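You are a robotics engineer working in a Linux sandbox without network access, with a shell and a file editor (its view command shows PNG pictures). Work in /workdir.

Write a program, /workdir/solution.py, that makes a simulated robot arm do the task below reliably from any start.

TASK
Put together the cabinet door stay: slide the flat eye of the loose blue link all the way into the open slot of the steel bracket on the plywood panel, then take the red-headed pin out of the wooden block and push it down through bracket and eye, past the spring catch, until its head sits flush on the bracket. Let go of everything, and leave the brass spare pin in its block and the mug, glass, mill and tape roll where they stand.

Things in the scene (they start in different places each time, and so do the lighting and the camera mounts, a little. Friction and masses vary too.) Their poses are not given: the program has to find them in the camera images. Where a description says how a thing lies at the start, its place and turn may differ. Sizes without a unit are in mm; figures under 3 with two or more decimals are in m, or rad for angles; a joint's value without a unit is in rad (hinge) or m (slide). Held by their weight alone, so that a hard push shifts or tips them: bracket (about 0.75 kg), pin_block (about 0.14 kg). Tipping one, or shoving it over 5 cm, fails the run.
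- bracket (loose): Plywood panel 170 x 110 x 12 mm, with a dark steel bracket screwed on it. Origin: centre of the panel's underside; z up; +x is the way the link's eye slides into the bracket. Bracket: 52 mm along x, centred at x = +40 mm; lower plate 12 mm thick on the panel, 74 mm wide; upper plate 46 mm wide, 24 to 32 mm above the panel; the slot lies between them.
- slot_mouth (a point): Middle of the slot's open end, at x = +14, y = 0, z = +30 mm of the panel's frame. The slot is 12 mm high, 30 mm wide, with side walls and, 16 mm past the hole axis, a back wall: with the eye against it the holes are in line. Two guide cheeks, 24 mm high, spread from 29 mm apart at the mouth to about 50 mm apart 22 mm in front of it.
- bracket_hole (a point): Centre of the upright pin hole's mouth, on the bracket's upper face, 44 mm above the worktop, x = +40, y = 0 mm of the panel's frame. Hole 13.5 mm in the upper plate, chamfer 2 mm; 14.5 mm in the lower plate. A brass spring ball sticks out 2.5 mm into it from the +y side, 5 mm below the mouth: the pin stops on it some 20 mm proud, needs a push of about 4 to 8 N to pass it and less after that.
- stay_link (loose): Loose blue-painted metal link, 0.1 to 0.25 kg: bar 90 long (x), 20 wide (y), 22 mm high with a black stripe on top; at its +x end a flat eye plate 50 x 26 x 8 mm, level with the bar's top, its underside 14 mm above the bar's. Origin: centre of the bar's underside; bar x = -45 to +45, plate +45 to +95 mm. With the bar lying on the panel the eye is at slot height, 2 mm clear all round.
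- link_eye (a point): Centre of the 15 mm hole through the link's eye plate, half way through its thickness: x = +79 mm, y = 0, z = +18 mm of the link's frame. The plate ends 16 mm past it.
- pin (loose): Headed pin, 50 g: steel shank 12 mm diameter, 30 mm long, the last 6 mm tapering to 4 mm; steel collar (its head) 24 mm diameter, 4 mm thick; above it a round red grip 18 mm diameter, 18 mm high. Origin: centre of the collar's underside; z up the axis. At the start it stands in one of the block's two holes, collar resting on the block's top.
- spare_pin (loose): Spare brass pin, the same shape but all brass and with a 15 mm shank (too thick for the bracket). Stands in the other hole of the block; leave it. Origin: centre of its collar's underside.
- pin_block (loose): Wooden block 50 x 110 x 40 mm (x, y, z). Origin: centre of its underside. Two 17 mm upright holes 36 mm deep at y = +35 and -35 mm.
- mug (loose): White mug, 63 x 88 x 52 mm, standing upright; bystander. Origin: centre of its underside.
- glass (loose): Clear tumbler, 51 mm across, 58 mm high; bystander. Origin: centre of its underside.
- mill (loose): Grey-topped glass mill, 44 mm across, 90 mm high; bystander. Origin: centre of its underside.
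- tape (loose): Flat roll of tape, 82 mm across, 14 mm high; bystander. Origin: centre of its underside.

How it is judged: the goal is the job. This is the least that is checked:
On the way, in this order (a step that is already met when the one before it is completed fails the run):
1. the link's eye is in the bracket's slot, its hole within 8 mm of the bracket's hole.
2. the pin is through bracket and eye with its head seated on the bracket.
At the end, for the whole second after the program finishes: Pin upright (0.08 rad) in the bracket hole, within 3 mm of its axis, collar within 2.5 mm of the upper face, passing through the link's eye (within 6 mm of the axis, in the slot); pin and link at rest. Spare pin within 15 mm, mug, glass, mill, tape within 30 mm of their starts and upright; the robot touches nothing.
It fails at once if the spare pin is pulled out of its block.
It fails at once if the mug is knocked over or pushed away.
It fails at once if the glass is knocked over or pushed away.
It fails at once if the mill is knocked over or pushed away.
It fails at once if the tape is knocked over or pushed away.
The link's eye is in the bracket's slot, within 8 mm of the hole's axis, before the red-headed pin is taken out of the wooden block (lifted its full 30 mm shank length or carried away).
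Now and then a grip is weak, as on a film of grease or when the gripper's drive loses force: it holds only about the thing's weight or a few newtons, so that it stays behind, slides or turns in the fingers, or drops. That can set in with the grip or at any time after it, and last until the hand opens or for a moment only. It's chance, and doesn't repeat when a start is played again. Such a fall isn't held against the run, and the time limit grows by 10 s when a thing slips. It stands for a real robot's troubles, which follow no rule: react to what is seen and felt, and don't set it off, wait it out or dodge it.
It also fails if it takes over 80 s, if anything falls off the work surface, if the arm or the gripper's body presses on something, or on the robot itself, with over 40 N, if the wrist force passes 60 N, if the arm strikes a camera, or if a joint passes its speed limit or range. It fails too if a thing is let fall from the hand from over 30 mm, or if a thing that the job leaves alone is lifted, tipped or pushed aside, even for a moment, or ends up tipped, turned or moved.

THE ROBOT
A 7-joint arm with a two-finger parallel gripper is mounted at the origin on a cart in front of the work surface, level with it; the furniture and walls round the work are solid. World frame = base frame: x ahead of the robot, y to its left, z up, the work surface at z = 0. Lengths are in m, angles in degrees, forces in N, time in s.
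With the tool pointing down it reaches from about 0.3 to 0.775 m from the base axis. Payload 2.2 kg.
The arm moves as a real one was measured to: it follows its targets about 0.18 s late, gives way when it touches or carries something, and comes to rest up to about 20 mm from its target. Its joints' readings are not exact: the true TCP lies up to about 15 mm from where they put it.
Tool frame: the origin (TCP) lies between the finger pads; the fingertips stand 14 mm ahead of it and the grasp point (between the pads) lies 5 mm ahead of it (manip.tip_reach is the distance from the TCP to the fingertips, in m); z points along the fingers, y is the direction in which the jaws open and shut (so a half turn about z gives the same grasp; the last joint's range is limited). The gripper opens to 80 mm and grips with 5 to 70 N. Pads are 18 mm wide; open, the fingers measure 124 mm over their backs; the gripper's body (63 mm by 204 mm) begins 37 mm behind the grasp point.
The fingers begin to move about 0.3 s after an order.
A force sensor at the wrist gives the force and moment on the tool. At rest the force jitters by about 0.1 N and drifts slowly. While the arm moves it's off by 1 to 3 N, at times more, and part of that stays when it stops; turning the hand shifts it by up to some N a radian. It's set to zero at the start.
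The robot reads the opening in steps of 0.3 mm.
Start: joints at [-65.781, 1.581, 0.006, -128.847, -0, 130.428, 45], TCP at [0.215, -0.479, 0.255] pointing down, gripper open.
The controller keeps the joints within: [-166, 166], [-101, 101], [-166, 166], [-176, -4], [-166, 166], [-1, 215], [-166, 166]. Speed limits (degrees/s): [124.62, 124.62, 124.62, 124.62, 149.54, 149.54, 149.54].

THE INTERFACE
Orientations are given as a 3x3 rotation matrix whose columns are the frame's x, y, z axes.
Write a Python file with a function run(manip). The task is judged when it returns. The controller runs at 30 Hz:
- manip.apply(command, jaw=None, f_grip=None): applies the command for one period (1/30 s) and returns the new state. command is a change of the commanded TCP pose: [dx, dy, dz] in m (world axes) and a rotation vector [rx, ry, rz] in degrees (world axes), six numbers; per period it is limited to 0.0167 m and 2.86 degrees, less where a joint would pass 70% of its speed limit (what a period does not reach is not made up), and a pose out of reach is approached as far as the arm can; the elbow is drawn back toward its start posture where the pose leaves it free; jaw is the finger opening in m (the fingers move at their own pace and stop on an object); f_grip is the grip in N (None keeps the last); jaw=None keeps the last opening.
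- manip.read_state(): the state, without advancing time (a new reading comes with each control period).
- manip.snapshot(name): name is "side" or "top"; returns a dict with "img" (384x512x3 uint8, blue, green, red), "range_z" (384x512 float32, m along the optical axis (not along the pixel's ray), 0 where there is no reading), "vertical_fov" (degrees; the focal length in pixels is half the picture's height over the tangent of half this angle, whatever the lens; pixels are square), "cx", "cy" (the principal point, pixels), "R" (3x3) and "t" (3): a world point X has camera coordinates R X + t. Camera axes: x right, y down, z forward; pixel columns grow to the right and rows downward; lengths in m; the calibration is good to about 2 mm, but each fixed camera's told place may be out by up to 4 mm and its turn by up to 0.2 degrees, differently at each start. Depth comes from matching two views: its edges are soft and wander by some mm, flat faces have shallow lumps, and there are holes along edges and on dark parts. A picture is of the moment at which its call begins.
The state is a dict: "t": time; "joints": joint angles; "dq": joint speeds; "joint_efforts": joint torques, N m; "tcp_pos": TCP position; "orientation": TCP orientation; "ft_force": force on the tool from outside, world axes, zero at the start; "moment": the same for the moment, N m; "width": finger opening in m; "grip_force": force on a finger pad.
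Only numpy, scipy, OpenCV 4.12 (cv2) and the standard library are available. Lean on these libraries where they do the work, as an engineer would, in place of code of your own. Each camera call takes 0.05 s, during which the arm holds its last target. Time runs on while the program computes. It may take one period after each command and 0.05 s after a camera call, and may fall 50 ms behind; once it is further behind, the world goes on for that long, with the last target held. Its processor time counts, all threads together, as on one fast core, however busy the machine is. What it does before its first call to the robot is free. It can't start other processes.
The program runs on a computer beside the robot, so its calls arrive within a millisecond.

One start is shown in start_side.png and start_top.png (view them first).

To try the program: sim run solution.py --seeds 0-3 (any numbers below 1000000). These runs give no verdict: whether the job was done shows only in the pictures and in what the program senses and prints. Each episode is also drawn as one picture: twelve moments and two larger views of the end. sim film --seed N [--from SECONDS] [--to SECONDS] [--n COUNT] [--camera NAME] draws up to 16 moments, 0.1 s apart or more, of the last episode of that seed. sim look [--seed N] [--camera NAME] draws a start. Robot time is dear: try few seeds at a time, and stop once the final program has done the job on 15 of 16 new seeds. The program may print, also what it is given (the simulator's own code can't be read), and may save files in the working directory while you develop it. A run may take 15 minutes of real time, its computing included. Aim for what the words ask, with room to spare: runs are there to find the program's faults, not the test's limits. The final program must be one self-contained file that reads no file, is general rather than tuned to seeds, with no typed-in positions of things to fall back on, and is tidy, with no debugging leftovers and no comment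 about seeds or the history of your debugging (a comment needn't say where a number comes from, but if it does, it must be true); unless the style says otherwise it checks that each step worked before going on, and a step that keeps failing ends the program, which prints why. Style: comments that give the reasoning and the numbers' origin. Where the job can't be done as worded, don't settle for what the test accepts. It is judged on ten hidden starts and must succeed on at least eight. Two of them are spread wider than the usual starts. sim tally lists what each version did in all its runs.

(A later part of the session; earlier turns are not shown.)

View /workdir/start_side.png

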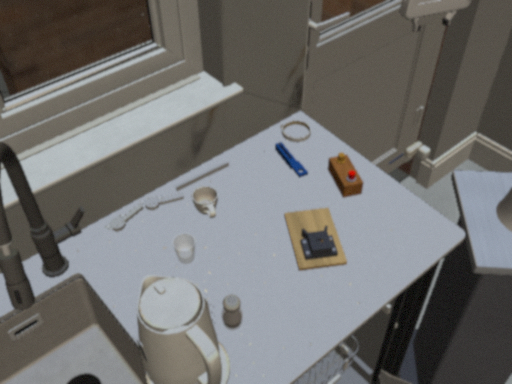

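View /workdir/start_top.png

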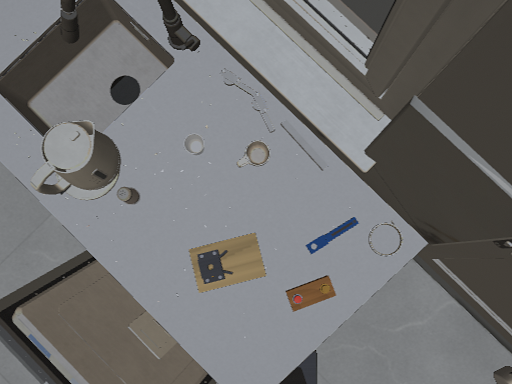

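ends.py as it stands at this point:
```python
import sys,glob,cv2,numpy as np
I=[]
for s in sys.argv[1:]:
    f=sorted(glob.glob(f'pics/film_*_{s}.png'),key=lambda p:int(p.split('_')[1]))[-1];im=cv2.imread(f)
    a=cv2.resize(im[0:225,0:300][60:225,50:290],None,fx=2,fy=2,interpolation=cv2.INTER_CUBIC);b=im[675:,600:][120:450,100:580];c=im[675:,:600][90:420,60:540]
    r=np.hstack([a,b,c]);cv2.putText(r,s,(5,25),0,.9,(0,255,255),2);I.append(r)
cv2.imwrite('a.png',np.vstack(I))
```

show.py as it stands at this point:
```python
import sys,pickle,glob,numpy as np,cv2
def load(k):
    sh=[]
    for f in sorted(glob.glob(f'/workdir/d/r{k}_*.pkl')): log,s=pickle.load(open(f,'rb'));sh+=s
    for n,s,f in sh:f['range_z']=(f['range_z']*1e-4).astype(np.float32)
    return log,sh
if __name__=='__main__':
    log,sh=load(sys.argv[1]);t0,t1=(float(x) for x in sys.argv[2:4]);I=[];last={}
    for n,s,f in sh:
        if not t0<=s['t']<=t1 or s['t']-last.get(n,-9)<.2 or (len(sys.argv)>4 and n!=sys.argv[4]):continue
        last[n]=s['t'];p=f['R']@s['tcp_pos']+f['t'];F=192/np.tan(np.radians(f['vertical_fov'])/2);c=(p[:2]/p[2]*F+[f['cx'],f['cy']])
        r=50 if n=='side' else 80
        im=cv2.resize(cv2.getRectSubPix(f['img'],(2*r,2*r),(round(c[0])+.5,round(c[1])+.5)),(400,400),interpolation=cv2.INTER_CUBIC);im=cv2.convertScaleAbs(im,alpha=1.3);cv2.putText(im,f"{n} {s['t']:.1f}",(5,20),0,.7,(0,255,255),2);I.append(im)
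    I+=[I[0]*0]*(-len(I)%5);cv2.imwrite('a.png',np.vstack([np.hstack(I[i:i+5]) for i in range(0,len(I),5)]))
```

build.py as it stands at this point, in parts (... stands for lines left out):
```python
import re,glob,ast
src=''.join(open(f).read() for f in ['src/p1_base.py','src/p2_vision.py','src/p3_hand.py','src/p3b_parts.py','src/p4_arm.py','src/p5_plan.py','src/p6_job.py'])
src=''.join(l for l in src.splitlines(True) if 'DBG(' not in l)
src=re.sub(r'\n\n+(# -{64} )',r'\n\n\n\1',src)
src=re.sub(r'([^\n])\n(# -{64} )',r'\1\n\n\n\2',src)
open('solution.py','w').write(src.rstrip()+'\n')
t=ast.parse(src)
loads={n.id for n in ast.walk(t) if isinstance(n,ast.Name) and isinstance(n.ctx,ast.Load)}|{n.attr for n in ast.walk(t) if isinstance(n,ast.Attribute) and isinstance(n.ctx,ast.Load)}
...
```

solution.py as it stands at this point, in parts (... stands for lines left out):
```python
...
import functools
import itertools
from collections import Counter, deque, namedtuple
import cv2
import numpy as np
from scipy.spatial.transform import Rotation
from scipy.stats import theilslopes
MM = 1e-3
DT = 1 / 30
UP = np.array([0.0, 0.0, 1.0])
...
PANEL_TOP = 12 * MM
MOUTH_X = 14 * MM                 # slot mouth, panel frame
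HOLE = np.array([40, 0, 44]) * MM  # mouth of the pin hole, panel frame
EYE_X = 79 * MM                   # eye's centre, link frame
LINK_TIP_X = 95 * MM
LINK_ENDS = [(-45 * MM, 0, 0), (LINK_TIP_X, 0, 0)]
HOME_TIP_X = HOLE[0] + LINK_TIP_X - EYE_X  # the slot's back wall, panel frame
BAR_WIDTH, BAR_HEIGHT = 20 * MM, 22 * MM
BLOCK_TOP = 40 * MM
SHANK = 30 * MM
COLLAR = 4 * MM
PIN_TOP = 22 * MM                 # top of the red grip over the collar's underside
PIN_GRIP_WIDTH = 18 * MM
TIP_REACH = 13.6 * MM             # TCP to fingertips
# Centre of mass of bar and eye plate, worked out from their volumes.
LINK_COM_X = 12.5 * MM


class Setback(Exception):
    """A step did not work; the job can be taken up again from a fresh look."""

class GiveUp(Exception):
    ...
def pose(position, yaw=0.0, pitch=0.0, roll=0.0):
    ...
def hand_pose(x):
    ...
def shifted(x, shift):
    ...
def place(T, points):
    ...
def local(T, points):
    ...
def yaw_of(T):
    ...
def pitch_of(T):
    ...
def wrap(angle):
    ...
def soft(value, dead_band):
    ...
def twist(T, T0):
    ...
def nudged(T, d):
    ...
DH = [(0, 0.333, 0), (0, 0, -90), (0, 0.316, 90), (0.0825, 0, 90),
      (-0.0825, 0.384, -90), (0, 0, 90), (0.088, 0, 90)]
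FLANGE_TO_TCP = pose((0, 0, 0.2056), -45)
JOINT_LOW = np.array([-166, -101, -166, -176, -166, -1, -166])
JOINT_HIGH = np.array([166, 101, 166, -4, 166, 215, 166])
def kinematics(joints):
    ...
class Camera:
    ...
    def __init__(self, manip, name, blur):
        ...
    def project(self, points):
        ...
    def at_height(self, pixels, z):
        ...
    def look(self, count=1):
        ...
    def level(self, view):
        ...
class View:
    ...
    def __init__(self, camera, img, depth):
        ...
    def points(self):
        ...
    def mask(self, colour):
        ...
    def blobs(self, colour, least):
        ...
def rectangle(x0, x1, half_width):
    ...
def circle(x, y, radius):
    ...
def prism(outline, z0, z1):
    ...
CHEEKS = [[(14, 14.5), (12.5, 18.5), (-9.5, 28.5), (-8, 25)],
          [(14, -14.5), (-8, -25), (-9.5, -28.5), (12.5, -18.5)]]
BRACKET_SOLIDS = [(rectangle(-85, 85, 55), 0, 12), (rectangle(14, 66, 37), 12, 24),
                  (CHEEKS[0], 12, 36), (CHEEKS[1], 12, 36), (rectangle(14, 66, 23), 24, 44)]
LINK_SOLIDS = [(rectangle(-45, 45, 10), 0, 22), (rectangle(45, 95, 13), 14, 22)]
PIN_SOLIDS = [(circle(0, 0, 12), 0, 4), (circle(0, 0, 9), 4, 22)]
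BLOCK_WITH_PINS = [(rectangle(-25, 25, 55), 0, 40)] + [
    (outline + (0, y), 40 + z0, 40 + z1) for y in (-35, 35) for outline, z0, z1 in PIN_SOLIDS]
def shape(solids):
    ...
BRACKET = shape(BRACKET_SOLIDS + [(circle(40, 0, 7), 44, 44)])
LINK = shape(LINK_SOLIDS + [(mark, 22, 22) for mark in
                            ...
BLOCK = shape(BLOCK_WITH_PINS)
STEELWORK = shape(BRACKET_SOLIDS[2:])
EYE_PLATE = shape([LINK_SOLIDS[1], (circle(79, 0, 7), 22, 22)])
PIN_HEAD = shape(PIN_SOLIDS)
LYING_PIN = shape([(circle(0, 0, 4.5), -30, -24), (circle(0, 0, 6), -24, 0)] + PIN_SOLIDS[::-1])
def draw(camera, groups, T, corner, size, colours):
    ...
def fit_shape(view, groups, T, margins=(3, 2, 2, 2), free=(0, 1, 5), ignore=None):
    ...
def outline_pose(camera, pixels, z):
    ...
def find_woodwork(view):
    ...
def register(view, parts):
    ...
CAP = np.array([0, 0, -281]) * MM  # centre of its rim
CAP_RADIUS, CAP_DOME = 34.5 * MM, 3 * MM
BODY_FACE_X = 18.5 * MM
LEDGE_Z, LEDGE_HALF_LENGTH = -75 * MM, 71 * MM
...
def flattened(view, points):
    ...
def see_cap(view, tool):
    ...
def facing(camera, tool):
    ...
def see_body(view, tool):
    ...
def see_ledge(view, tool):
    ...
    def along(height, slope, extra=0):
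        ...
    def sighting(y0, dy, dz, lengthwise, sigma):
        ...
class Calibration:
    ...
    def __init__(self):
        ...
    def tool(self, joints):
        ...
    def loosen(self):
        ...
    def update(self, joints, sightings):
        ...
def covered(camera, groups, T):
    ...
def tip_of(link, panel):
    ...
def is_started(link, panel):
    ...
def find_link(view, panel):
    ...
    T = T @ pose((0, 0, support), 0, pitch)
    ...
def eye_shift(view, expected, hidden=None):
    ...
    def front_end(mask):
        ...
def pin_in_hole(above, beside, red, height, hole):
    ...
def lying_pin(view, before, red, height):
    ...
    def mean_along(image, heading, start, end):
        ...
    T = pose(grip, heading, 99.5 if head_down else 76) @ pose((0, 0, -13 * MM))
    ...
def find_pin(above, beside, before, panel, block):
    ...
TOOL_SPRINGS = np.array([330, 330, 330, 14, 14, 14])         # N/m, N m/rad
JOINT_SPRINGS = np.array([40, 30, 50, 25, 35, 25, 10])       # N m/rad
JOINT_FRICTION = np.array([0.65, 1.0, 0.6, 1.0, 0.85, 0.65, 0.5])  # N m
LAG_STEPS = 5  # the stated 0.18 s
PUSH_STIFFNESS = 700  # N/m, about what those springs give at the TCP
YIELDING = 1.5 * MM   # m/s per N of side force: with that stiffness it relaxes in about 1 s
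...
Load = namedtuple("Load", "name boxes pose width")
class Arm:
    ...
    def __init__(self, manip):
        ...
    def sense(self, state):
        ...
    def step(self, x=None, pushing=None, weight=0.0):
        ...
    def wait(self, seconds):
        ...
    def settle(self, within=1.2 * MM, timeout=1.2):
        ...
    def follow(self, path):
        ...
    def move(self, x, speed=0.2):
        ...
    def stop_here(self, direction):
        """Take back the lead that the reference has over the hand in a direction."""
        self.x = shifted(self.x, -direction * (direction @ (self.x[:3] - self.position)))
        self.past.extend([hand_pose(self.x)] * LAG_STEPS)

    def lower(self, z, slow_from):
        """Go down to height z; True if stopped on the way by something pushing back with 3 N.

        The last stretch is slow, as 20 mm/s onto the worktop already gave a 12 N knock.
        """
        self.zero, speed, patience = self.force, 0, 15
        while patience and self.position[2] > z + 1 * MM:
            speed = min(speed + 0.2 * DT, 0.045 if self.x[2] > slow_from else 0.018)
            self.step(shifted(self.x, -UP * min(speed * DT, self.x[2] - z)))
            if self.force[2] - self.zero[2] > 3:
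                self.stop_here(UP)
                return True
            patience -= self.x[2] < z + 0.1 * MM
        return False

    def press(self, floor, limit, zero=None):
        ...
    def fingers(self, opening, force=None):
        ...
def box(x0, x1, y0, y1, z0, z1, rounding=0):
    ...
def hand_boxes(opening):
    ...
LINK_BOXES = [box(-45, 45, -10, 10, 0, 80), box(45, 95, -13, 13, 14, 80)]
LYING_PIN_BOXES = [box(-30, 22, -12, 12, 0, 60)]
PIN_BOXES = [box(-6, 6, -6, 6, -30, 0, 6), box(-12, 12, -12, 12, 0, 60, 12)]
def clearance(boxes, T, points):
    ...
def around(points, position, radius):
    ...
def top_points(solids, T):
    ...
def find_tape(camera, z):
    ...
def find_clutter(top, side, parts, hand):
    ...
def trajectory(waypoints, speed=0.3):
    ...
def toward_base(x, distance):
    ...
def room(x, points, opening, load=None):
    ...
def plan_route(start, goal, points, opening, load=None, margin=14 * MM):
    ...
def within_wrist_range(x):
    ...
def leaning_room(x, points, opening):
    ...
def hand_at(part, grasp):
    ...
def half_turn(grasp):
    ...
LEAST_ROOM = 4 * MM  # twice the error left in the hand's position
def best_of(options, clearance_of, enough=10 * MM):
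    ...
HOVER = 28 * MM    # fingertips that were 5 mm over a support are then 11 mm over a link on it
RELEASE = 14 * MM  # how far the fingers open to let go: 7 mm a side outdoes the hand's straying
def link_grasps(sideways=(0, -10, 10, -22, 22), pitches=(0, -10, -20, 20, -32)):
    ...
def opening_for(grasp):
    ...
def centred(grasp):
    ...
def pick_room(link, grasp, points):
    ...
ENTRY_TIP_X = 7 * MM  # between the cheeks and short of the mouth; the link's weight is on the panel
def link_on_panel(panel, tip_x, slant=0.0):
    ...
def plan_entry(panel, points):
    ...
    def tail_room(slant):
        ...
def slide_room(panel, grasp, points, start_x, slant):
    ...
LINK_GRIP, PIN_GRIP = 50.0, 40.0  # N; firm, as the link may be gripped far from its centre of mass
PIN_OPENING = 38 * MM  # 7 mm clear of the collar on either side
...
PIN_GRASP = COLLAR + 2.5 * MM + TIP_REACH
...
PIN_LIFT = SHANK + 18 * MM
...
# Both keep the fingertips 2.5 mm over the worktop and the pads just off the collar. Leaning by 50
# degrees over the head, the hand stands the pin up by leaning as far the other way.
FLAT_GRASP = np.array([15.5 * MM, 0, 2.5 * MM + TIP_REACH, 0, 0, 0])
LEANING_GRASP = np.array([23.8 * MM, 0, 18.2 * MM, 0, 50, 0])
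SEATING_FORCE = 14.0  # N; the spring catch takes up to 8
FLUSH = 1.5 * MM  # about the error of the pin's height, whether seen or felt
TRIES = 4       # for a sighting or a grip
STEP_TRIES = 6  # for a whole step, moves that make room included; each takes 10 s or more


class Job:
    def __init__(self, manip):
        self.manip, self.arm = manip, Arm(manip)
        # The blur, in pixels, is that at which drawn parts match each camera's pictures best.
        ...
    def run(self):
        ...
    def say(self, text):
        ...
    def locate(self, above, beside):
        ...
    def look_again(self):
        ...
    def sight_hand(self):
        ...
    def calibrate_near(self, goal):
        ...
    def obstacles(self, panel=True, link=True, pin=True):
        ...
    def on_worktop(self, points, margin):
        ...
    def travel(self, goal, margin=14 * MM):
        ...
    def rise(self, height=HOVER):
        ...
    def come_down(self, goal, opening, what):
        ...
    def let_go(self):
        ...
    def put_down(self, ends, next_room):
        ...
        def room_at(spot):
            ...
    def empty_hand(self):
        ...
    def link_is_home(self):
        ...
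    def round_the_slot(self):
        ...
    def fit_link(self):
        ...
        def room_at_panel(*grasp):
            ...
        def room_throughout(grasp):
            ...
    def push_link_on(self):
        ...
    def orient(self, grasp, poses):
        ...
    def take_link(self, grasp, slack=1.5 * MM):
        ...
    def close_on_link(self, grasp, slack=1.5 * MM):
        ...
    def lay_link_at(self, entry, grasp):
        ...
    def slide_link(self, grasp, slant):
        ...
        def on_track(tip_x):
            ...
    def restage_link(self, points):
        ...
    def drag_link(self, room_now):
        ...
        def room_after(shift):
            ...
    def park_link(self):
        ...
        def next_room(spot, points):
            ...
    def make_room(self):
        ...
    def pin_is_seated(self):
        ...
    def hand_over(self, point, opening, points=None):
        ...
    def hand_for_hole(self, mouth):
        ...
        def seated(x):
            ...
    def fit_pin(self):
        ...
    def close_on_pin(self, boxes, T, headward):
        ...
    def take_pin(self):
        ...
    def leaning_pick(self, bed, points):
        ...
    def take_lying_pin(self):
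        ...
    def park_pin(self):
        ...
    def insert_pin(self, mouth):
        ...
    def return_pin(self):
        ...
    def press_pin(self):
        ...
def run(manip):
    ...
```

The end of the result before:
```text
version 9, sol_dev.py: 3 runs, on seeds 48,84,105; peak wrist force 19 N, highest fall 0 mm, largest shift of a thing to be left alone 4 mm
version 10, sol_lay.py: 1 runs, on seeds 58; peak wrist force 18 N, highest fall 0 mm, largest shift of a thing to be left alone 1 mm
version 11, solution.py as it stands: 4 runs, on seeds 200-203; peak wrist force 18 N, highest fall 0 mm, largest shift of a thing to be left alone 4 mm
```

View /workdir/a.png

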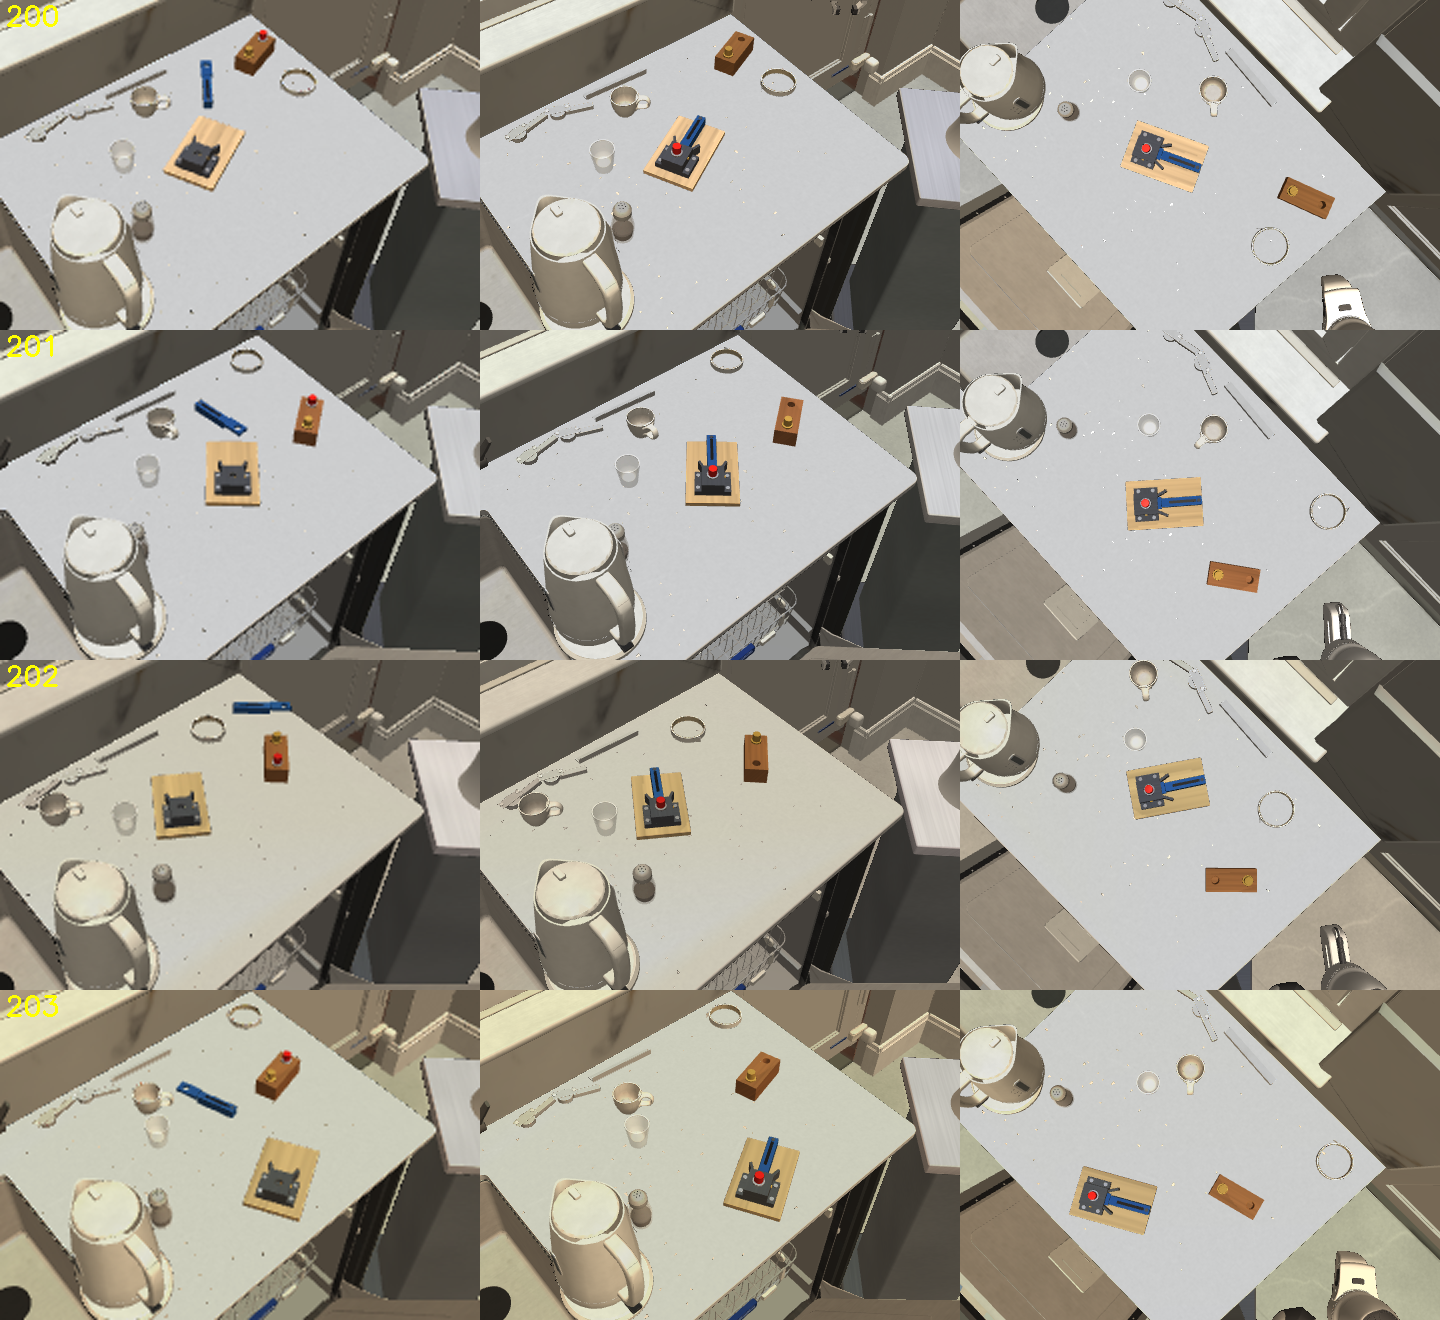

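```bash
cd /workdir && sim run solution.py --seeds 204-207 | grep -v drawn; python ends.py 204 205 206 207; sim tally | tail -1
```

View /workdir/a.png

```text
seed 204: ran (50.55 s, 1.13 s of it while the program computed)
  peaks (forces smoothed over 0.04 s; joint_speed as a share of its limit): {'wrist_N': 14.97, 'joint_speed': 0.54}
  printed:
      0.0 s: sliding the link in
      0.0 s: moving the link to where it can be gripped better
     14.5 s: sliding the link in
     32.8 s: seating the pin
     48.9 s: done: the link is home and the pin is seated, seen 1.2 mm off the hole's axis with its collar at -0.4 mm
seed 205: ran (36.62 s, 0.62 s of it while the program computed)
  peaks (forces smoothed over 0.04 s; joint_speed as a share of its limit): {'wrist_N': 17.23, 'joint_speed': 0.5}
  printed:
      0.0 s: sliding the link in
     19.1 s: seating the pin
     35.0 s: done: the link is home and the pin is seated, seen 0.1 mm off the hole's axis with its collar at -0.7 mm
seed 206: ran (38.34 s, 0.61 s of it while the program computed)
  peaks (forces smoothed over 0.04 s; joint_speed as a share of its limit): {'wrist_N': 14.49, 'joint_speed': 0.48}
  printed:
      0.0 s: sliding the link in
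     20.3 s: seating the pin
     36.7 s: done: the link is home and the pin is seated, seen 1.0 mm off the hole's axis with its collar at -0.5 mm
seed 207: ran (40.73 s, 0.57 s of it while the program computed)
  peaks (forces smoothed over 0.04 s; joint_speed as a share of its limit): {'wrist_N': 16.22, 'joint_speed': 0.52}
  printed:
      0.0 s: sliding the link in
     18.2 s: seating the pin
     24.4 s: the pads feel a weak grip: putting the pin back to grip it anew
     39.1 s: done: the link is home and the pin is seated, seen 0.9 mm off the hole's axis with its collar at -1.7 mm
4 run
version 11, solution.py as it stands: 8 runs, on seeds 200-207; peak wrist force 18 N, highest fall 0 mm, largest shift of a thing to be left alone 4 mm
```

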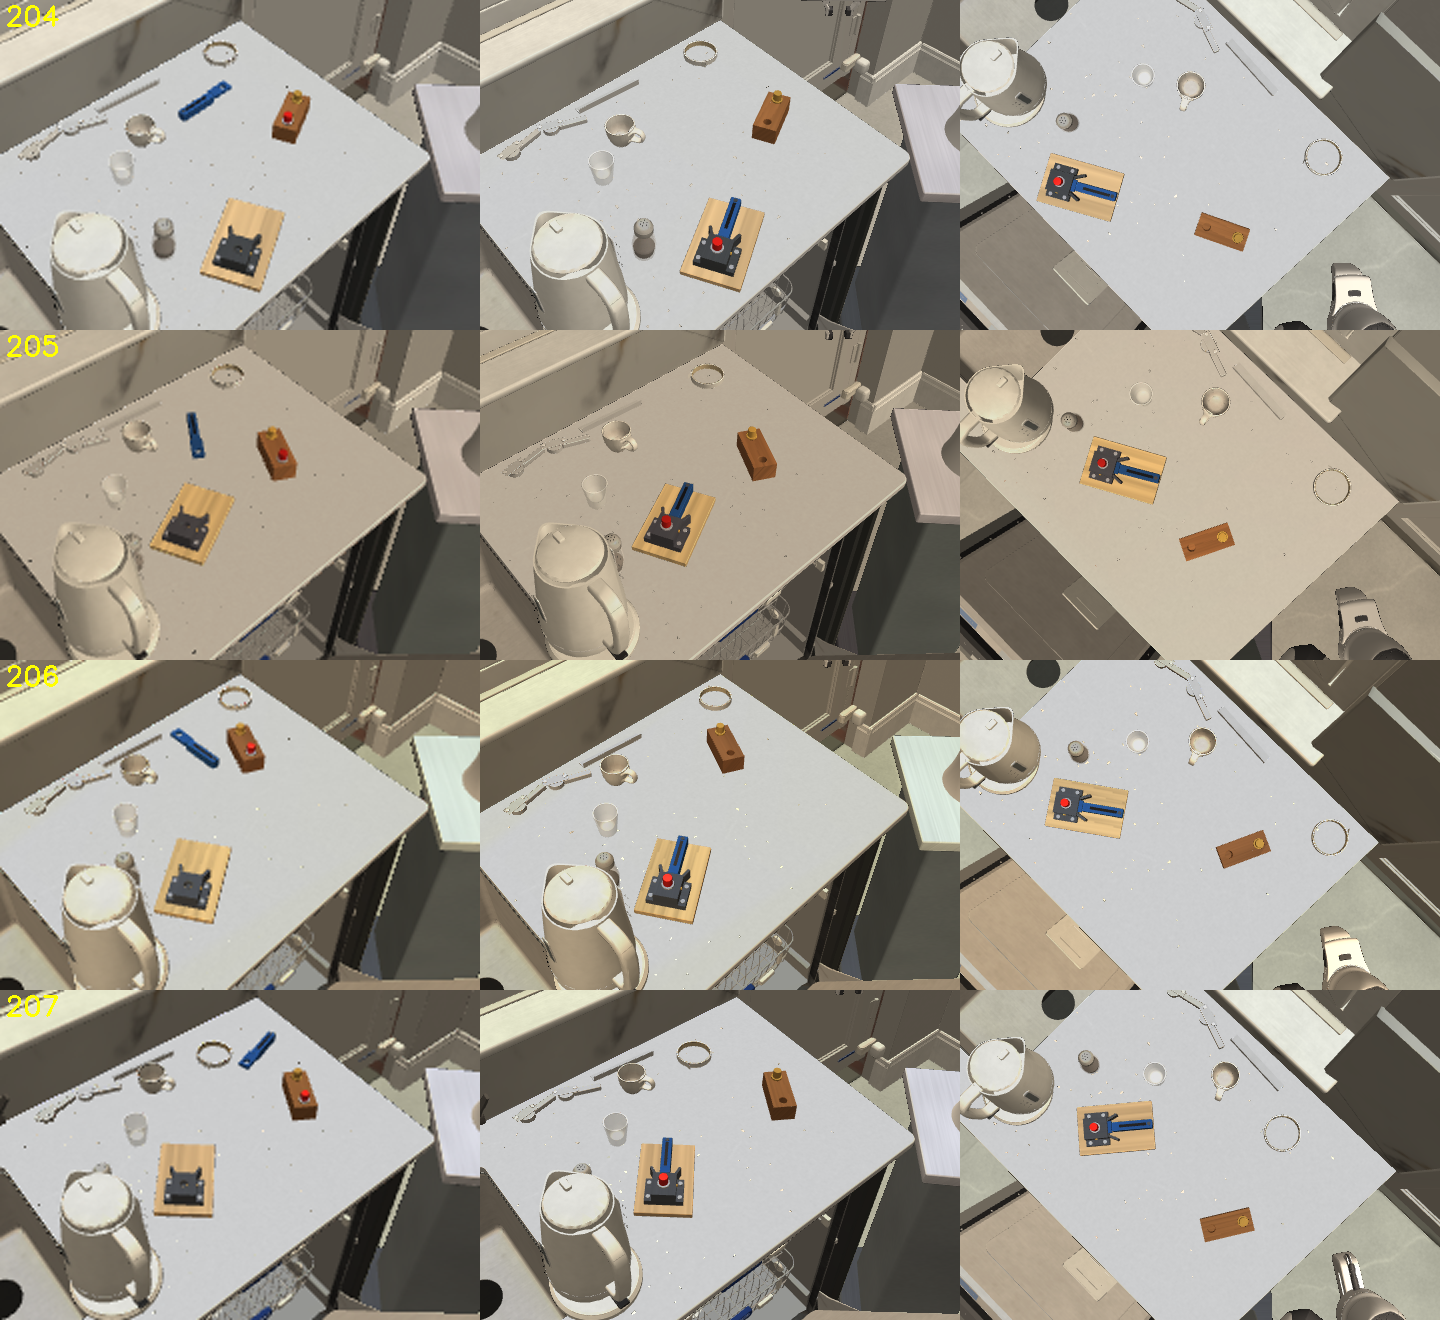

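```bash
cd /workdir && cat > t27.py <<'E'
from show import *
I=[]
for k in (11,12,13,15,16,17):
    log,sh=load(k);T=[f['img'] for n,s,f in sh if n=='top'];a=np.mean(T[:4],0);b=np.mean(T[-(1 if k==11 else 3):],0)
    r=np.clip(128+(b-a)*2,0,255).astype(np.uint8)[60:340,60:460];r=cv2.resize(r,None,fx=1.5,fy=1.5);cv2.putText(r,str(k),(5,25),0,.9,(0,255,255),2);I.append(r)
cv2.imwrite('a.png',np.vstack([np.hstack(I[:3]),np.hstack(I[3:])]))
E
python t27.py
```

View /workdir/a.png

View /workdir/pics/film_14_105.png

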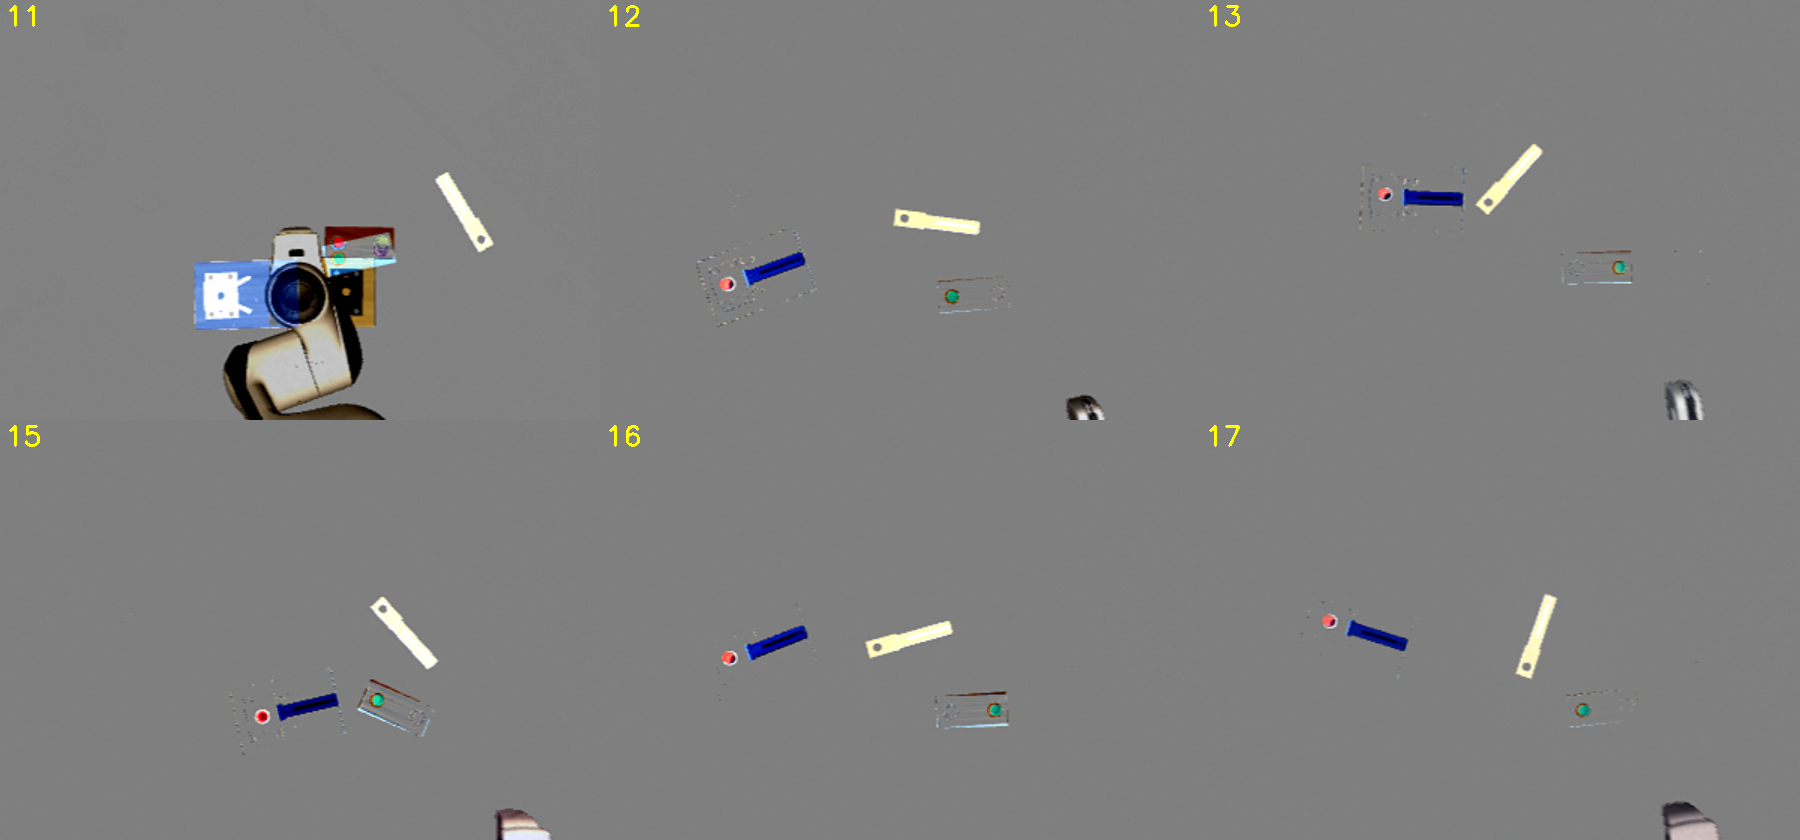

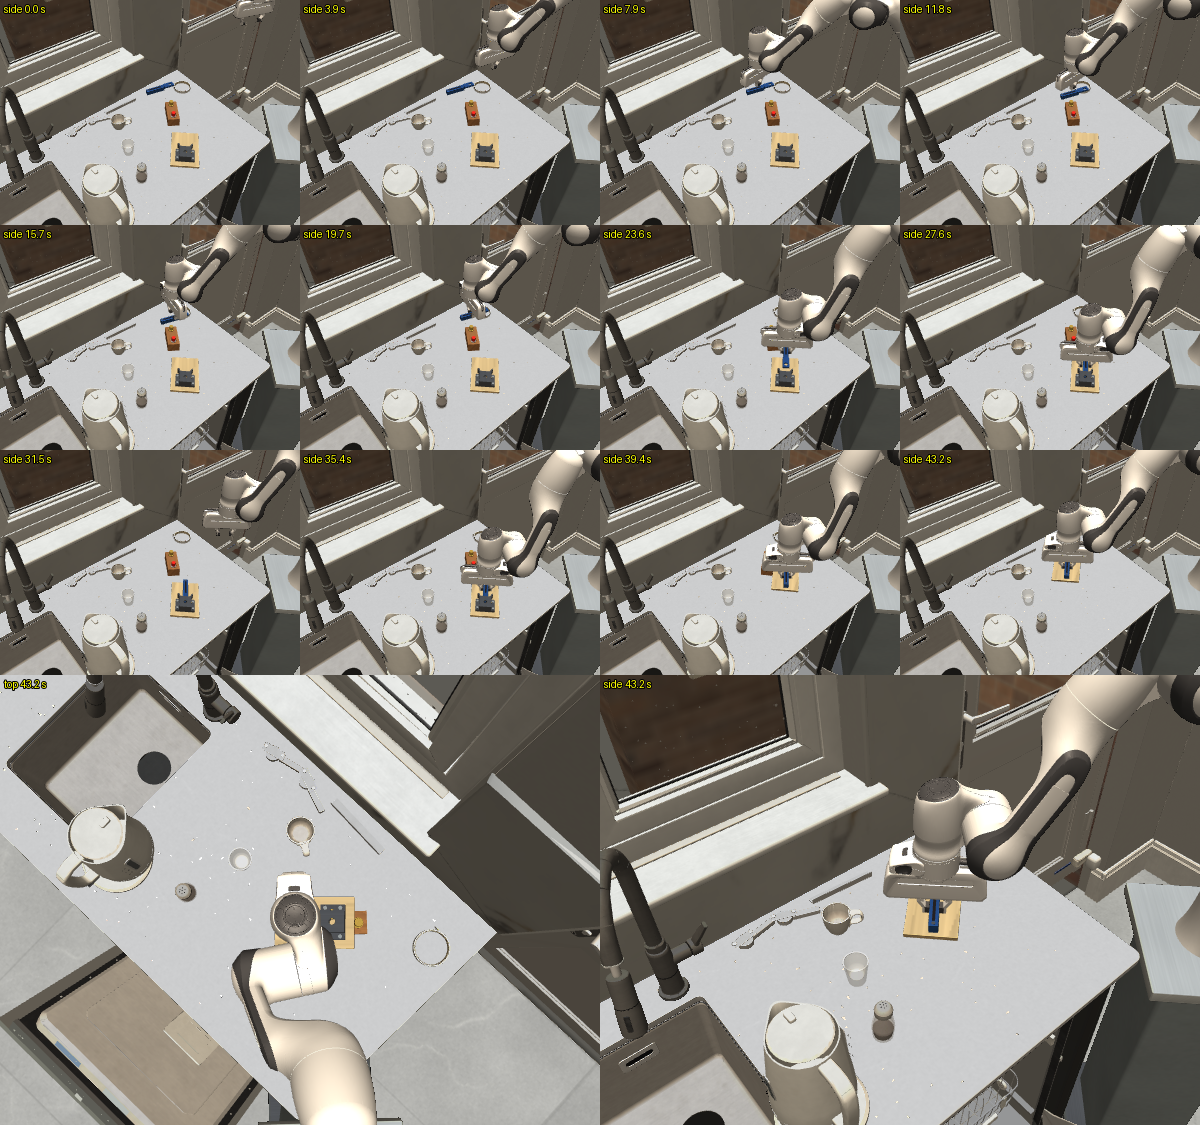

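```bash
cd /workdir && cp solution.py v11.txt && python - <<'E'
def sub(f,a,b):
    s=open(f).read(); assert s.count(a)==1,(f,a,s.count(a)); open(f,'w').write(s.replace(a,b))
sub('src/p1_base.py',"# TCP to fingertips\n","# TCP to fingertips: the task's 14 mm, as manip.tip_reach has it\n")
sub('src/p4_arm.py',"The last stretch is slow, as 20 mm/s onto the worktop already gave a 12 N knock.","The last stretch is slow, as meeting the worktop at 20 mm/s gives a knock of some 12 N.")
sub('src/p6_job.py',"each takes 10 s or more","each takes some 10 to 20 s")
E
python build.py; diff v11.txt solution.py; grep -rn "tip_reach" *.py src | grep -v '^sol' | head -5; grep -n -i -e seed -e DBG -e 'open(' -e pickle solution.py; sim run solution.py --seeds 208-211 | grep -v drawn; python ends.py 208 209 210 211; sim tally | tail -1
```

View /workdir/a.png

```text
38c38
< TIP_REACH = 13.6 * MM             # TCP to fingertips
---
> TIP_REACH = 13.6 * MM             # TCP to fingertips: the task's 14 mm, as manip.tip_reach has it
793c793
<         The last stretch is slow, as 20 mm/s onto the worktop already gave a 12 N knock.
---
>         The last stretch is slow, as meeting the worktop at 20 mm/s gives a knock of some 12 N.
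1138c1138
< STEP_TRIES = 6  # for a whole step, moves that make room included; each takes 10 s or more
---
> STEP_TRIES = 6  # for a whole step, moves that make room included; each takes some 10 to 20 s
fake.py:16:    tip_reach=.0136
grab.py:5:    print([a for a in dir(manip) if not a.startswith('_')], manip.tip_reach)
src/p1_base.py:38:TIP_REACH = 13.6 * MM             # TCP to fingertips: the task's 14 mm, as manip.tip_reach has it
src/z_dev.py:9:    def __init__(s, m): s.m = m; s.log = []; s.shots = []; s.tip_reach = m.tip_reach
seed 208: ran (40.03 s, 1.26 s of it while the program computed)
  peaks (forces smoothed over 0.04 s; joint_speed as a share of its limit): {'wrist_N': 15.14, 'joint_speed': 0.7}
  printed:
      0.0 s: sliding the link in
     22.6 s: seating the pin
     38.4 s: done: the link is home and the pin is seated, seen 1.1 mm off the hole's axis with its collar at -1.0 mm
seed 209: ran (49.33 s, 0.84 s of it while the program computed)
  peaks (forces smoothed over 0.04 s; joint_speed as a share of its limit): {'wrist_N': 14.97, 'joint_speed': 0.47}
  printed:
      0.0 s: sliding the link in
      0.0 s: moving the link to where it can be gripped better
     15.0 s: sliding the link in
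     31.9 s: seating the pin
     47.7 s: done: the link is home and the pin is seated, seen 1.2 mm off the hole's axis with its collar at +0.0 mm
seed 210: ran (38.81 s, 0.71 s of it while the program computed)
  peaks (forces smoothed over 0.04 s; joint_speed as a share of its limit): {'wrist_N': 15.07, 'joint_speed': 0.56}
  printed:
      0.0 s: sliding the link in
     20.6 s: seating the pin
     37.2 s: done: the link is home and the pin is seated, seen 1.0 mm off the hole's axis with its collar at -1.9 mm
seed 211: ran (38.31 s, 0.53 s of it while the program computed)
  peaks (forces smoothed over 0.04 s; joint_speed as a share of its limit): {'wrist_N': 15.55, 'joint_speed': 0.57}
  printed:
      0.0 s: sliding the link in
     11.9 s: the link has slipped a little: letting it settle on the panel and gripping again
     20.4 s: seating the pin
     36.7 s: done: the link is home and the pin is seated, seen 0.7 mm off the hole's axis with its collar at -0.3 mm
4 run
version 12, solution.py as it stands: 4 runs, on seeds 208-211; peak wrist force 16 N, highest fall 0 mm, largest shift of a thing to be left alone 3 mm
```

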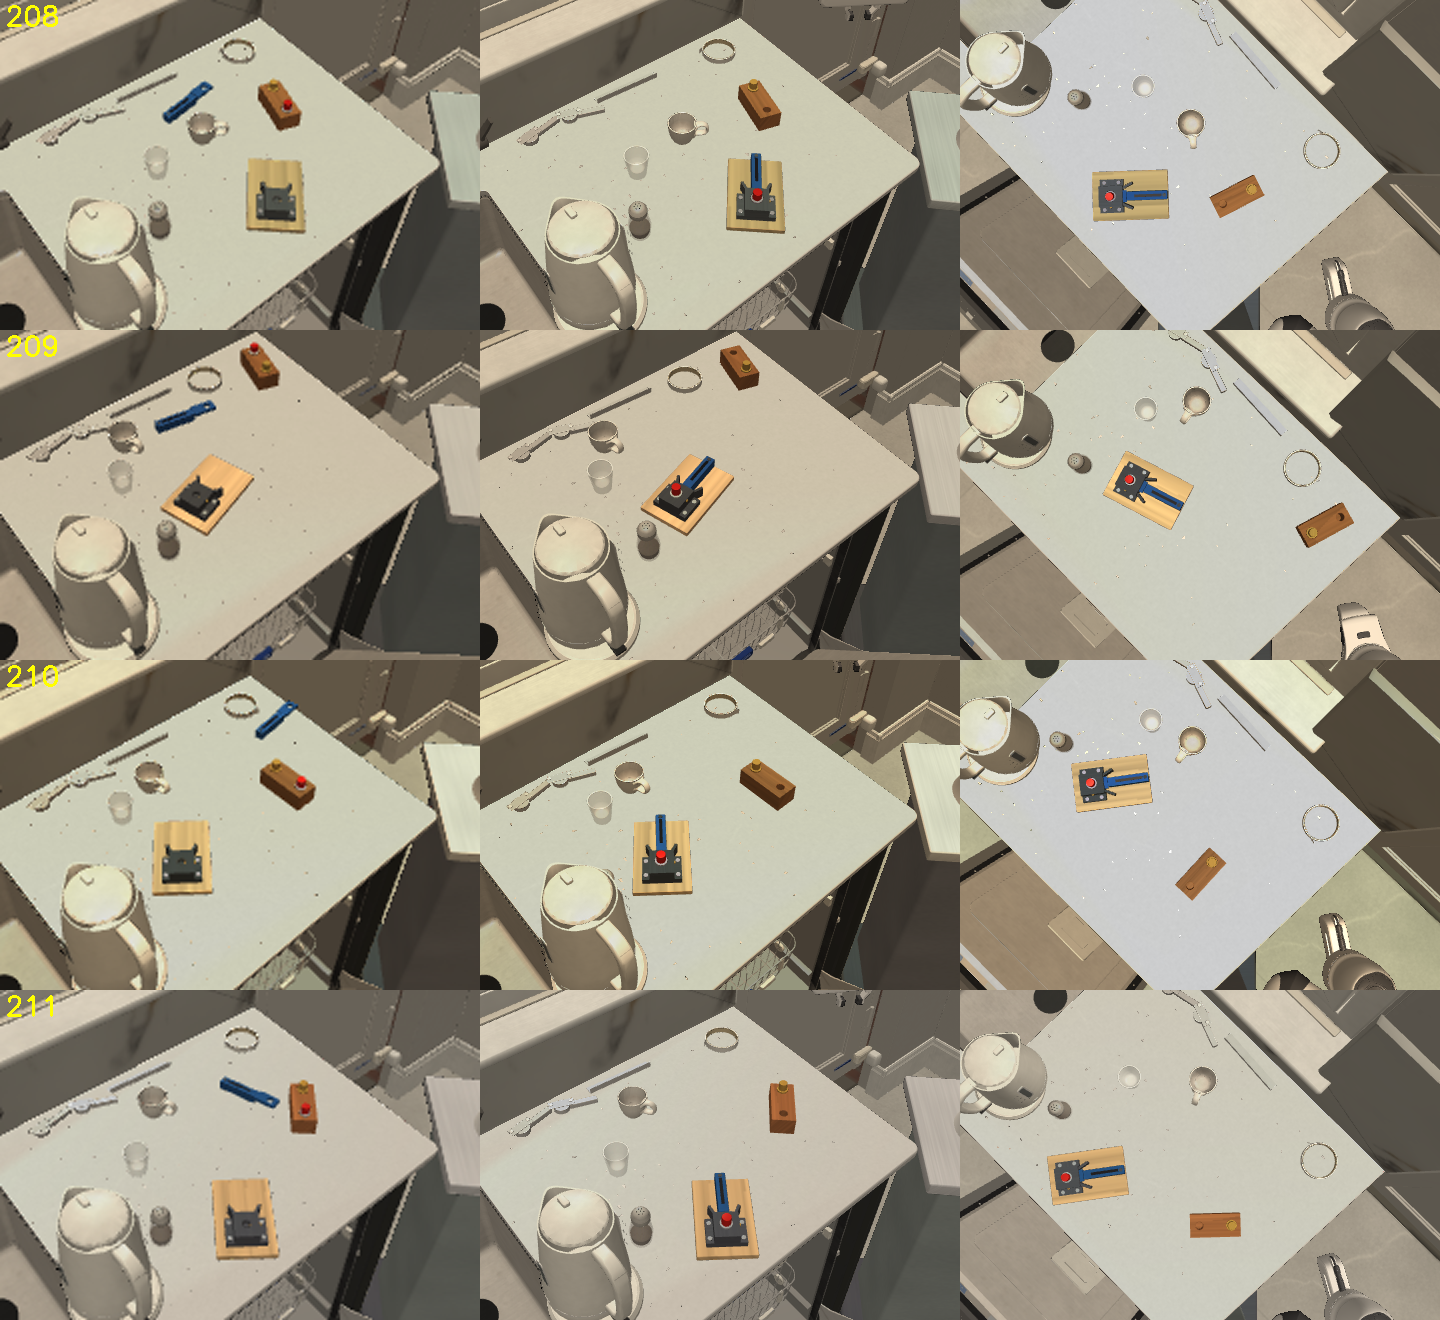

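```bash
cd /workdir && sim run solution.py --seeds 212-215 | grep -v drawn; python ends.py 212 213 214 215; sim tally
```

View /workdir/a.png

```text
seed 212: ran (53.62 s, 1.0 s of it while the program computed)
  peaks (forces smoothed over 0.04 s; joint_speed as a share of its limit): {'wrist_N': 16.22, 'joint_speed': 0.58}
  printed:
      0.0 s: sliding the link in
     16.0 s: the link did not come to lie on the panel
     22.6 s: sliding the link in
     37.4 s: seating the pin
     52.0 s: done: the link is home and the pin is seated, seen 1.3 mm off the hole's axis with its collar at -2.7 mm
seed 213: ran (68.06 s, 1.12 s of it while the program computed)
  peaks (forces smoothed over 0.04 s; joint_speed as a share of its limit): {'wrist_N': 16.57, 'joint_speed': 0.47}
  printed:
      0.0 s: sliding the link in
      0.0 s: moving the link to where it can be gripped better
     14.7 s: sliding the link in
     19.7 s: the link slipped out of the fingers
     22.5 s: sliding the link in
     33.6 s: the link has slipped a little: letting it settle on the panel and gripping again
     41.3 s: sliding the link in
     50.9 s: seating the pin
     66.4 s: done: the link is home and the pin is seated, seen 0.8 mm off the hole's axis with its collar at +0.0 mm
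seed 214: ran (41.73 s, 0.46 s of it while the program computed)
  peaks (forces smoothed over 0.04 s; joint_speed as a share of its limit): {'wrist_N': 14.85, 'joint_speed': 0.47}
  printed:
      0.0 s: sliding the link in
     18.8 s: seating the pin
     24.7 s: the pads feel a weak grip: putting the pin back to grip it anew
     40.2 s: done: the link is home and the pin is seated, seen 1.2 mm off the hole's axis with its collar at -2.6 mm
seed 215: ran (37.94 s, 0.54 s of it while the program computed)
  peaks (forces smoothed over 0.04 s; joint_speed as a share of its limit): {'wrist_N': 17.41, 'joint_speed': 0.49}
  printed:
      0.0 s: sliding the link in
     20.3 s: seating the pin
     36.3 s: done: the link is home and the pin is seated, seen 0.8 mm off the hole's axis with its collar at -1.4 mm
4 run
version 1, grab.py: 1 runs, on seeds 0; peak wrist force 0 N, highest fall 0 mm, largest shift of a thing to be left alone 0 mm
version 2, exp1.py: 1 runs, on seeds 0; peak wrist force 8 N, highest fall 0 mm, largest shift of a thing to be left alone 0 mm
version 3, sol_dev.py: 1 runs, on seeds 5; peak wrist force 18 N, highest fall 0 mm, largest shift of a thing to be left alone 0 mm
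version 4, sol_dev.py: 3 runs, on seeds 0-2; peak wrist force 17 N, highest fall 0 mm, largest shift of a thing to be left alone 2 mm
version 5, sol_lay.py: 2 runs, on seeds 3-4; peak wrist force 6 N, highest fall 5 mm, largest shift of a thing to be left alone 4 mm
version 6, sol_lay.py: 2 runs, on seeds 6-7; peak wrist force 15 N, highest fall 6 mm, largest shift of a thing to be left alone 4 mm
version 7, sol_dev.py: 3 runs, on seeds 36,70,105; peak wrist force 15 N, highest fall 0 mm, largest shift of a thing to be left alone 1 mm
version 8, sol_dev.py: 3 runs, on seeds 96,103,105; peak wrist force 15 N, highest fall 1 mm, largest shift of a thing to be left alone 30 mm
version 9, sol_dev.py: 3 runs, on seeds 48,84,105; peak wrist force 19 N, highest fall 0 mm, largest shift of a thing to be left alone 4 mm
version 10, sol_lay.py: 1 runs, on seeds 58; peak wrist force 18 N, highest fall 0 mm, largest shift of a thing to be left alone 1 mm
version 11, solution.py: 8 runs, on seeds 200-207; peak wrist force 18 N, highest fall 0 mm, largest shift of a thing to be left alone 4 mm
version 12, solution.py as it stands: 8 runs, on seeds 208-215; peak wrist force 17 N, highest fall 0 mm, largest shift of a thing to be left alone 3 mm
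```

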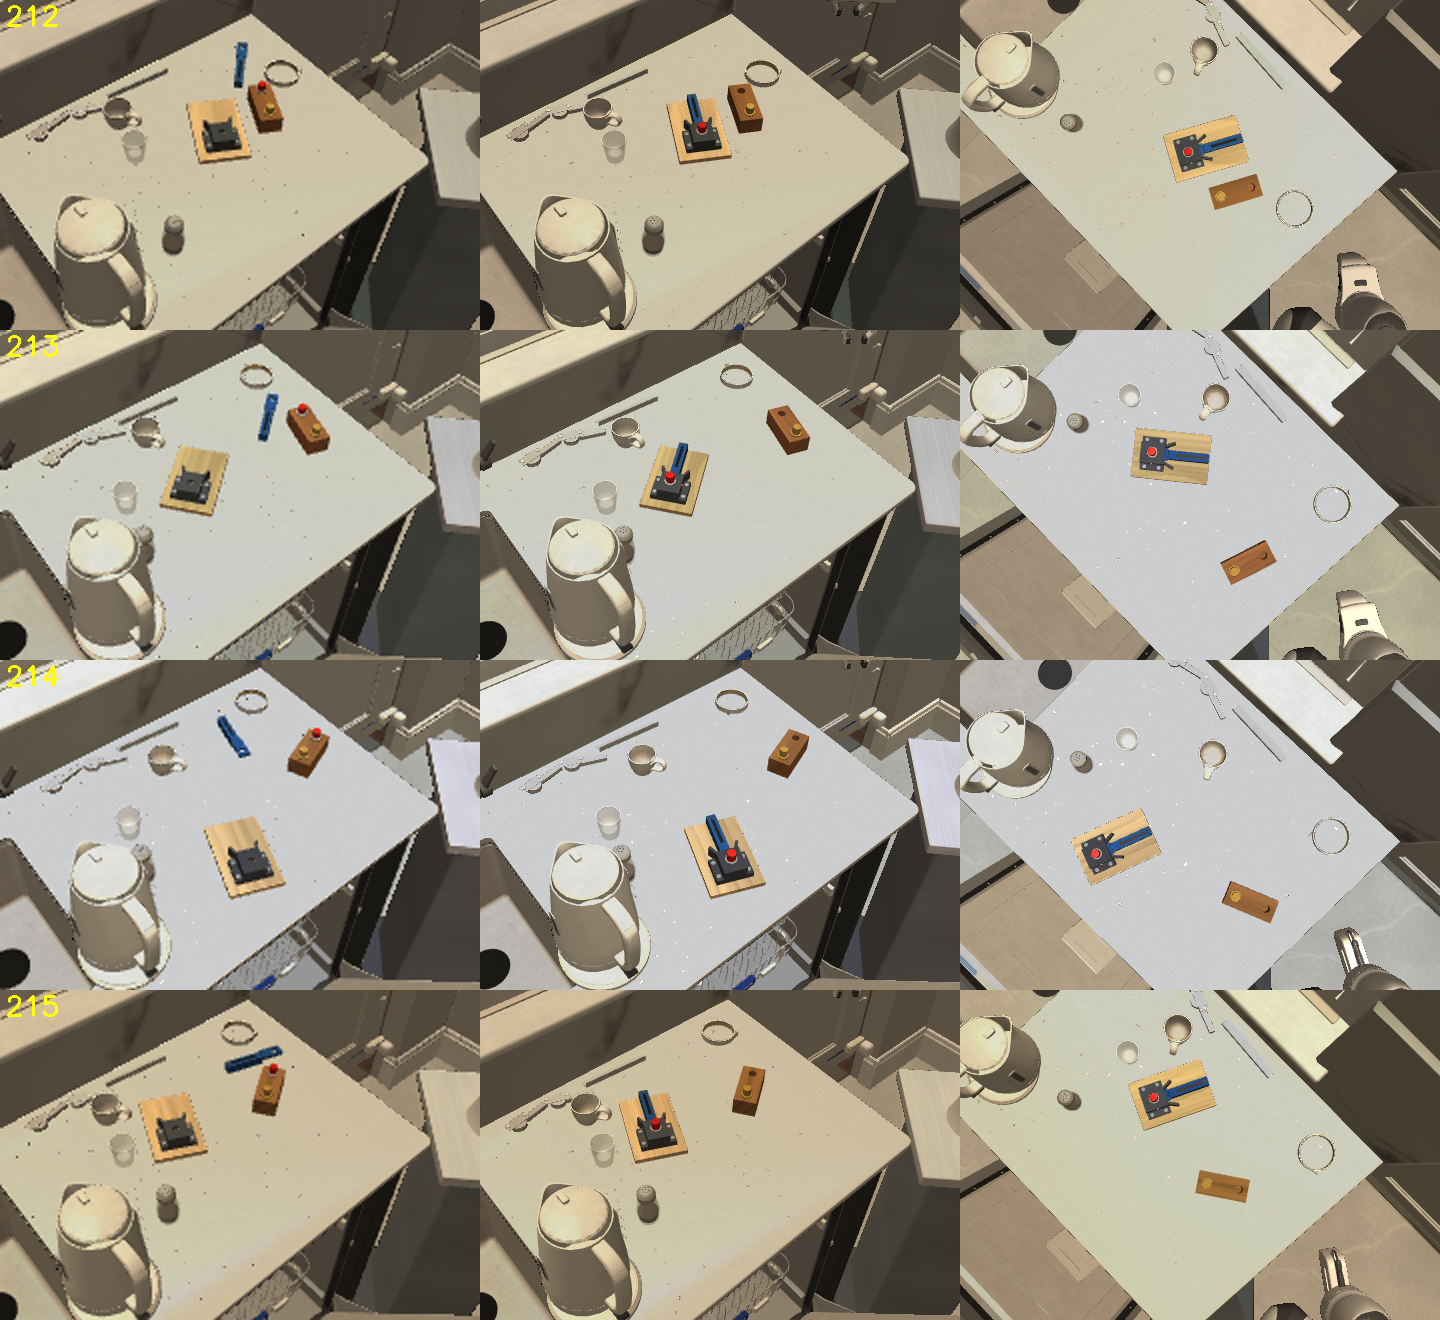

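```bash
cd /workdir && sim film --seed 212 --from 9 --to 17 --n 12 --camera side; ls -t pics | head -1; cp pics/$(ls -t pics | head -1) a.png; python -c "import ast;ast.parse(open('solution.py').read())"; wc -l solution.py; grep -n '^import\|^from' solution.py
```

View /workdir/a.png

```text
picture: /workdir/pics/part_2_212.png
part_2_212.png
1755 solution.py
11:import functools
12:import itertools
13:from collections import Counter, deque, namedtuple
15:import cv2
16:import numpy as np
17:from scipy.spatial.transform import Rotation
18:from scipy.stats import theilslopes
```

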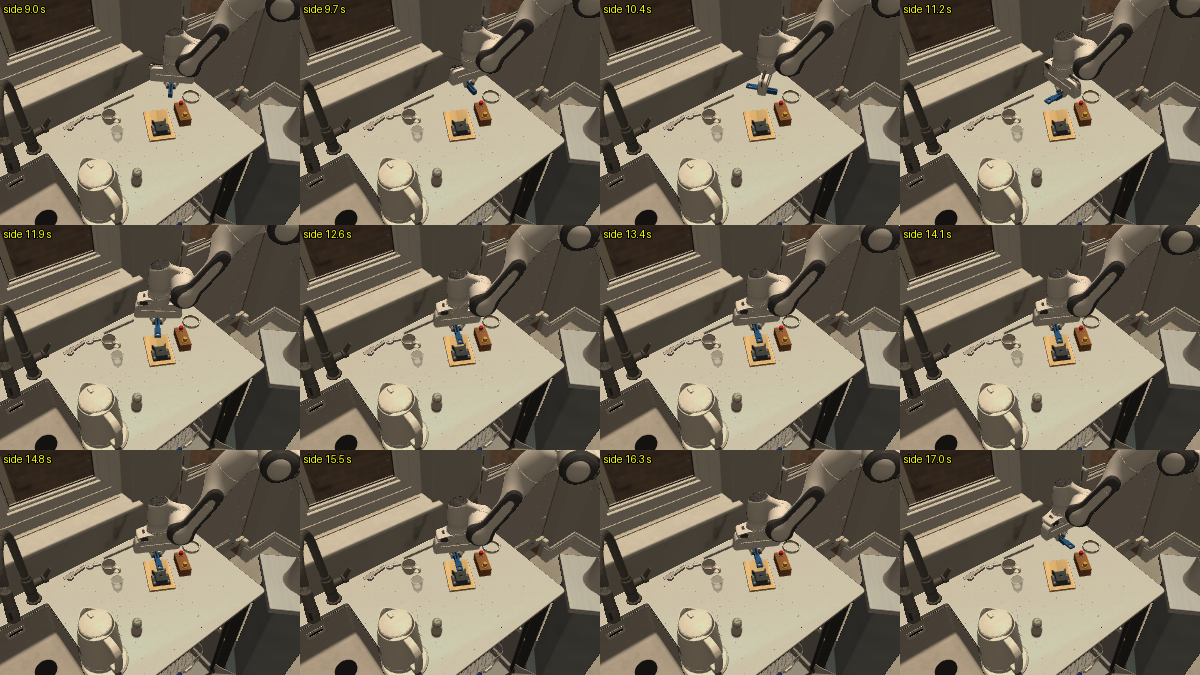

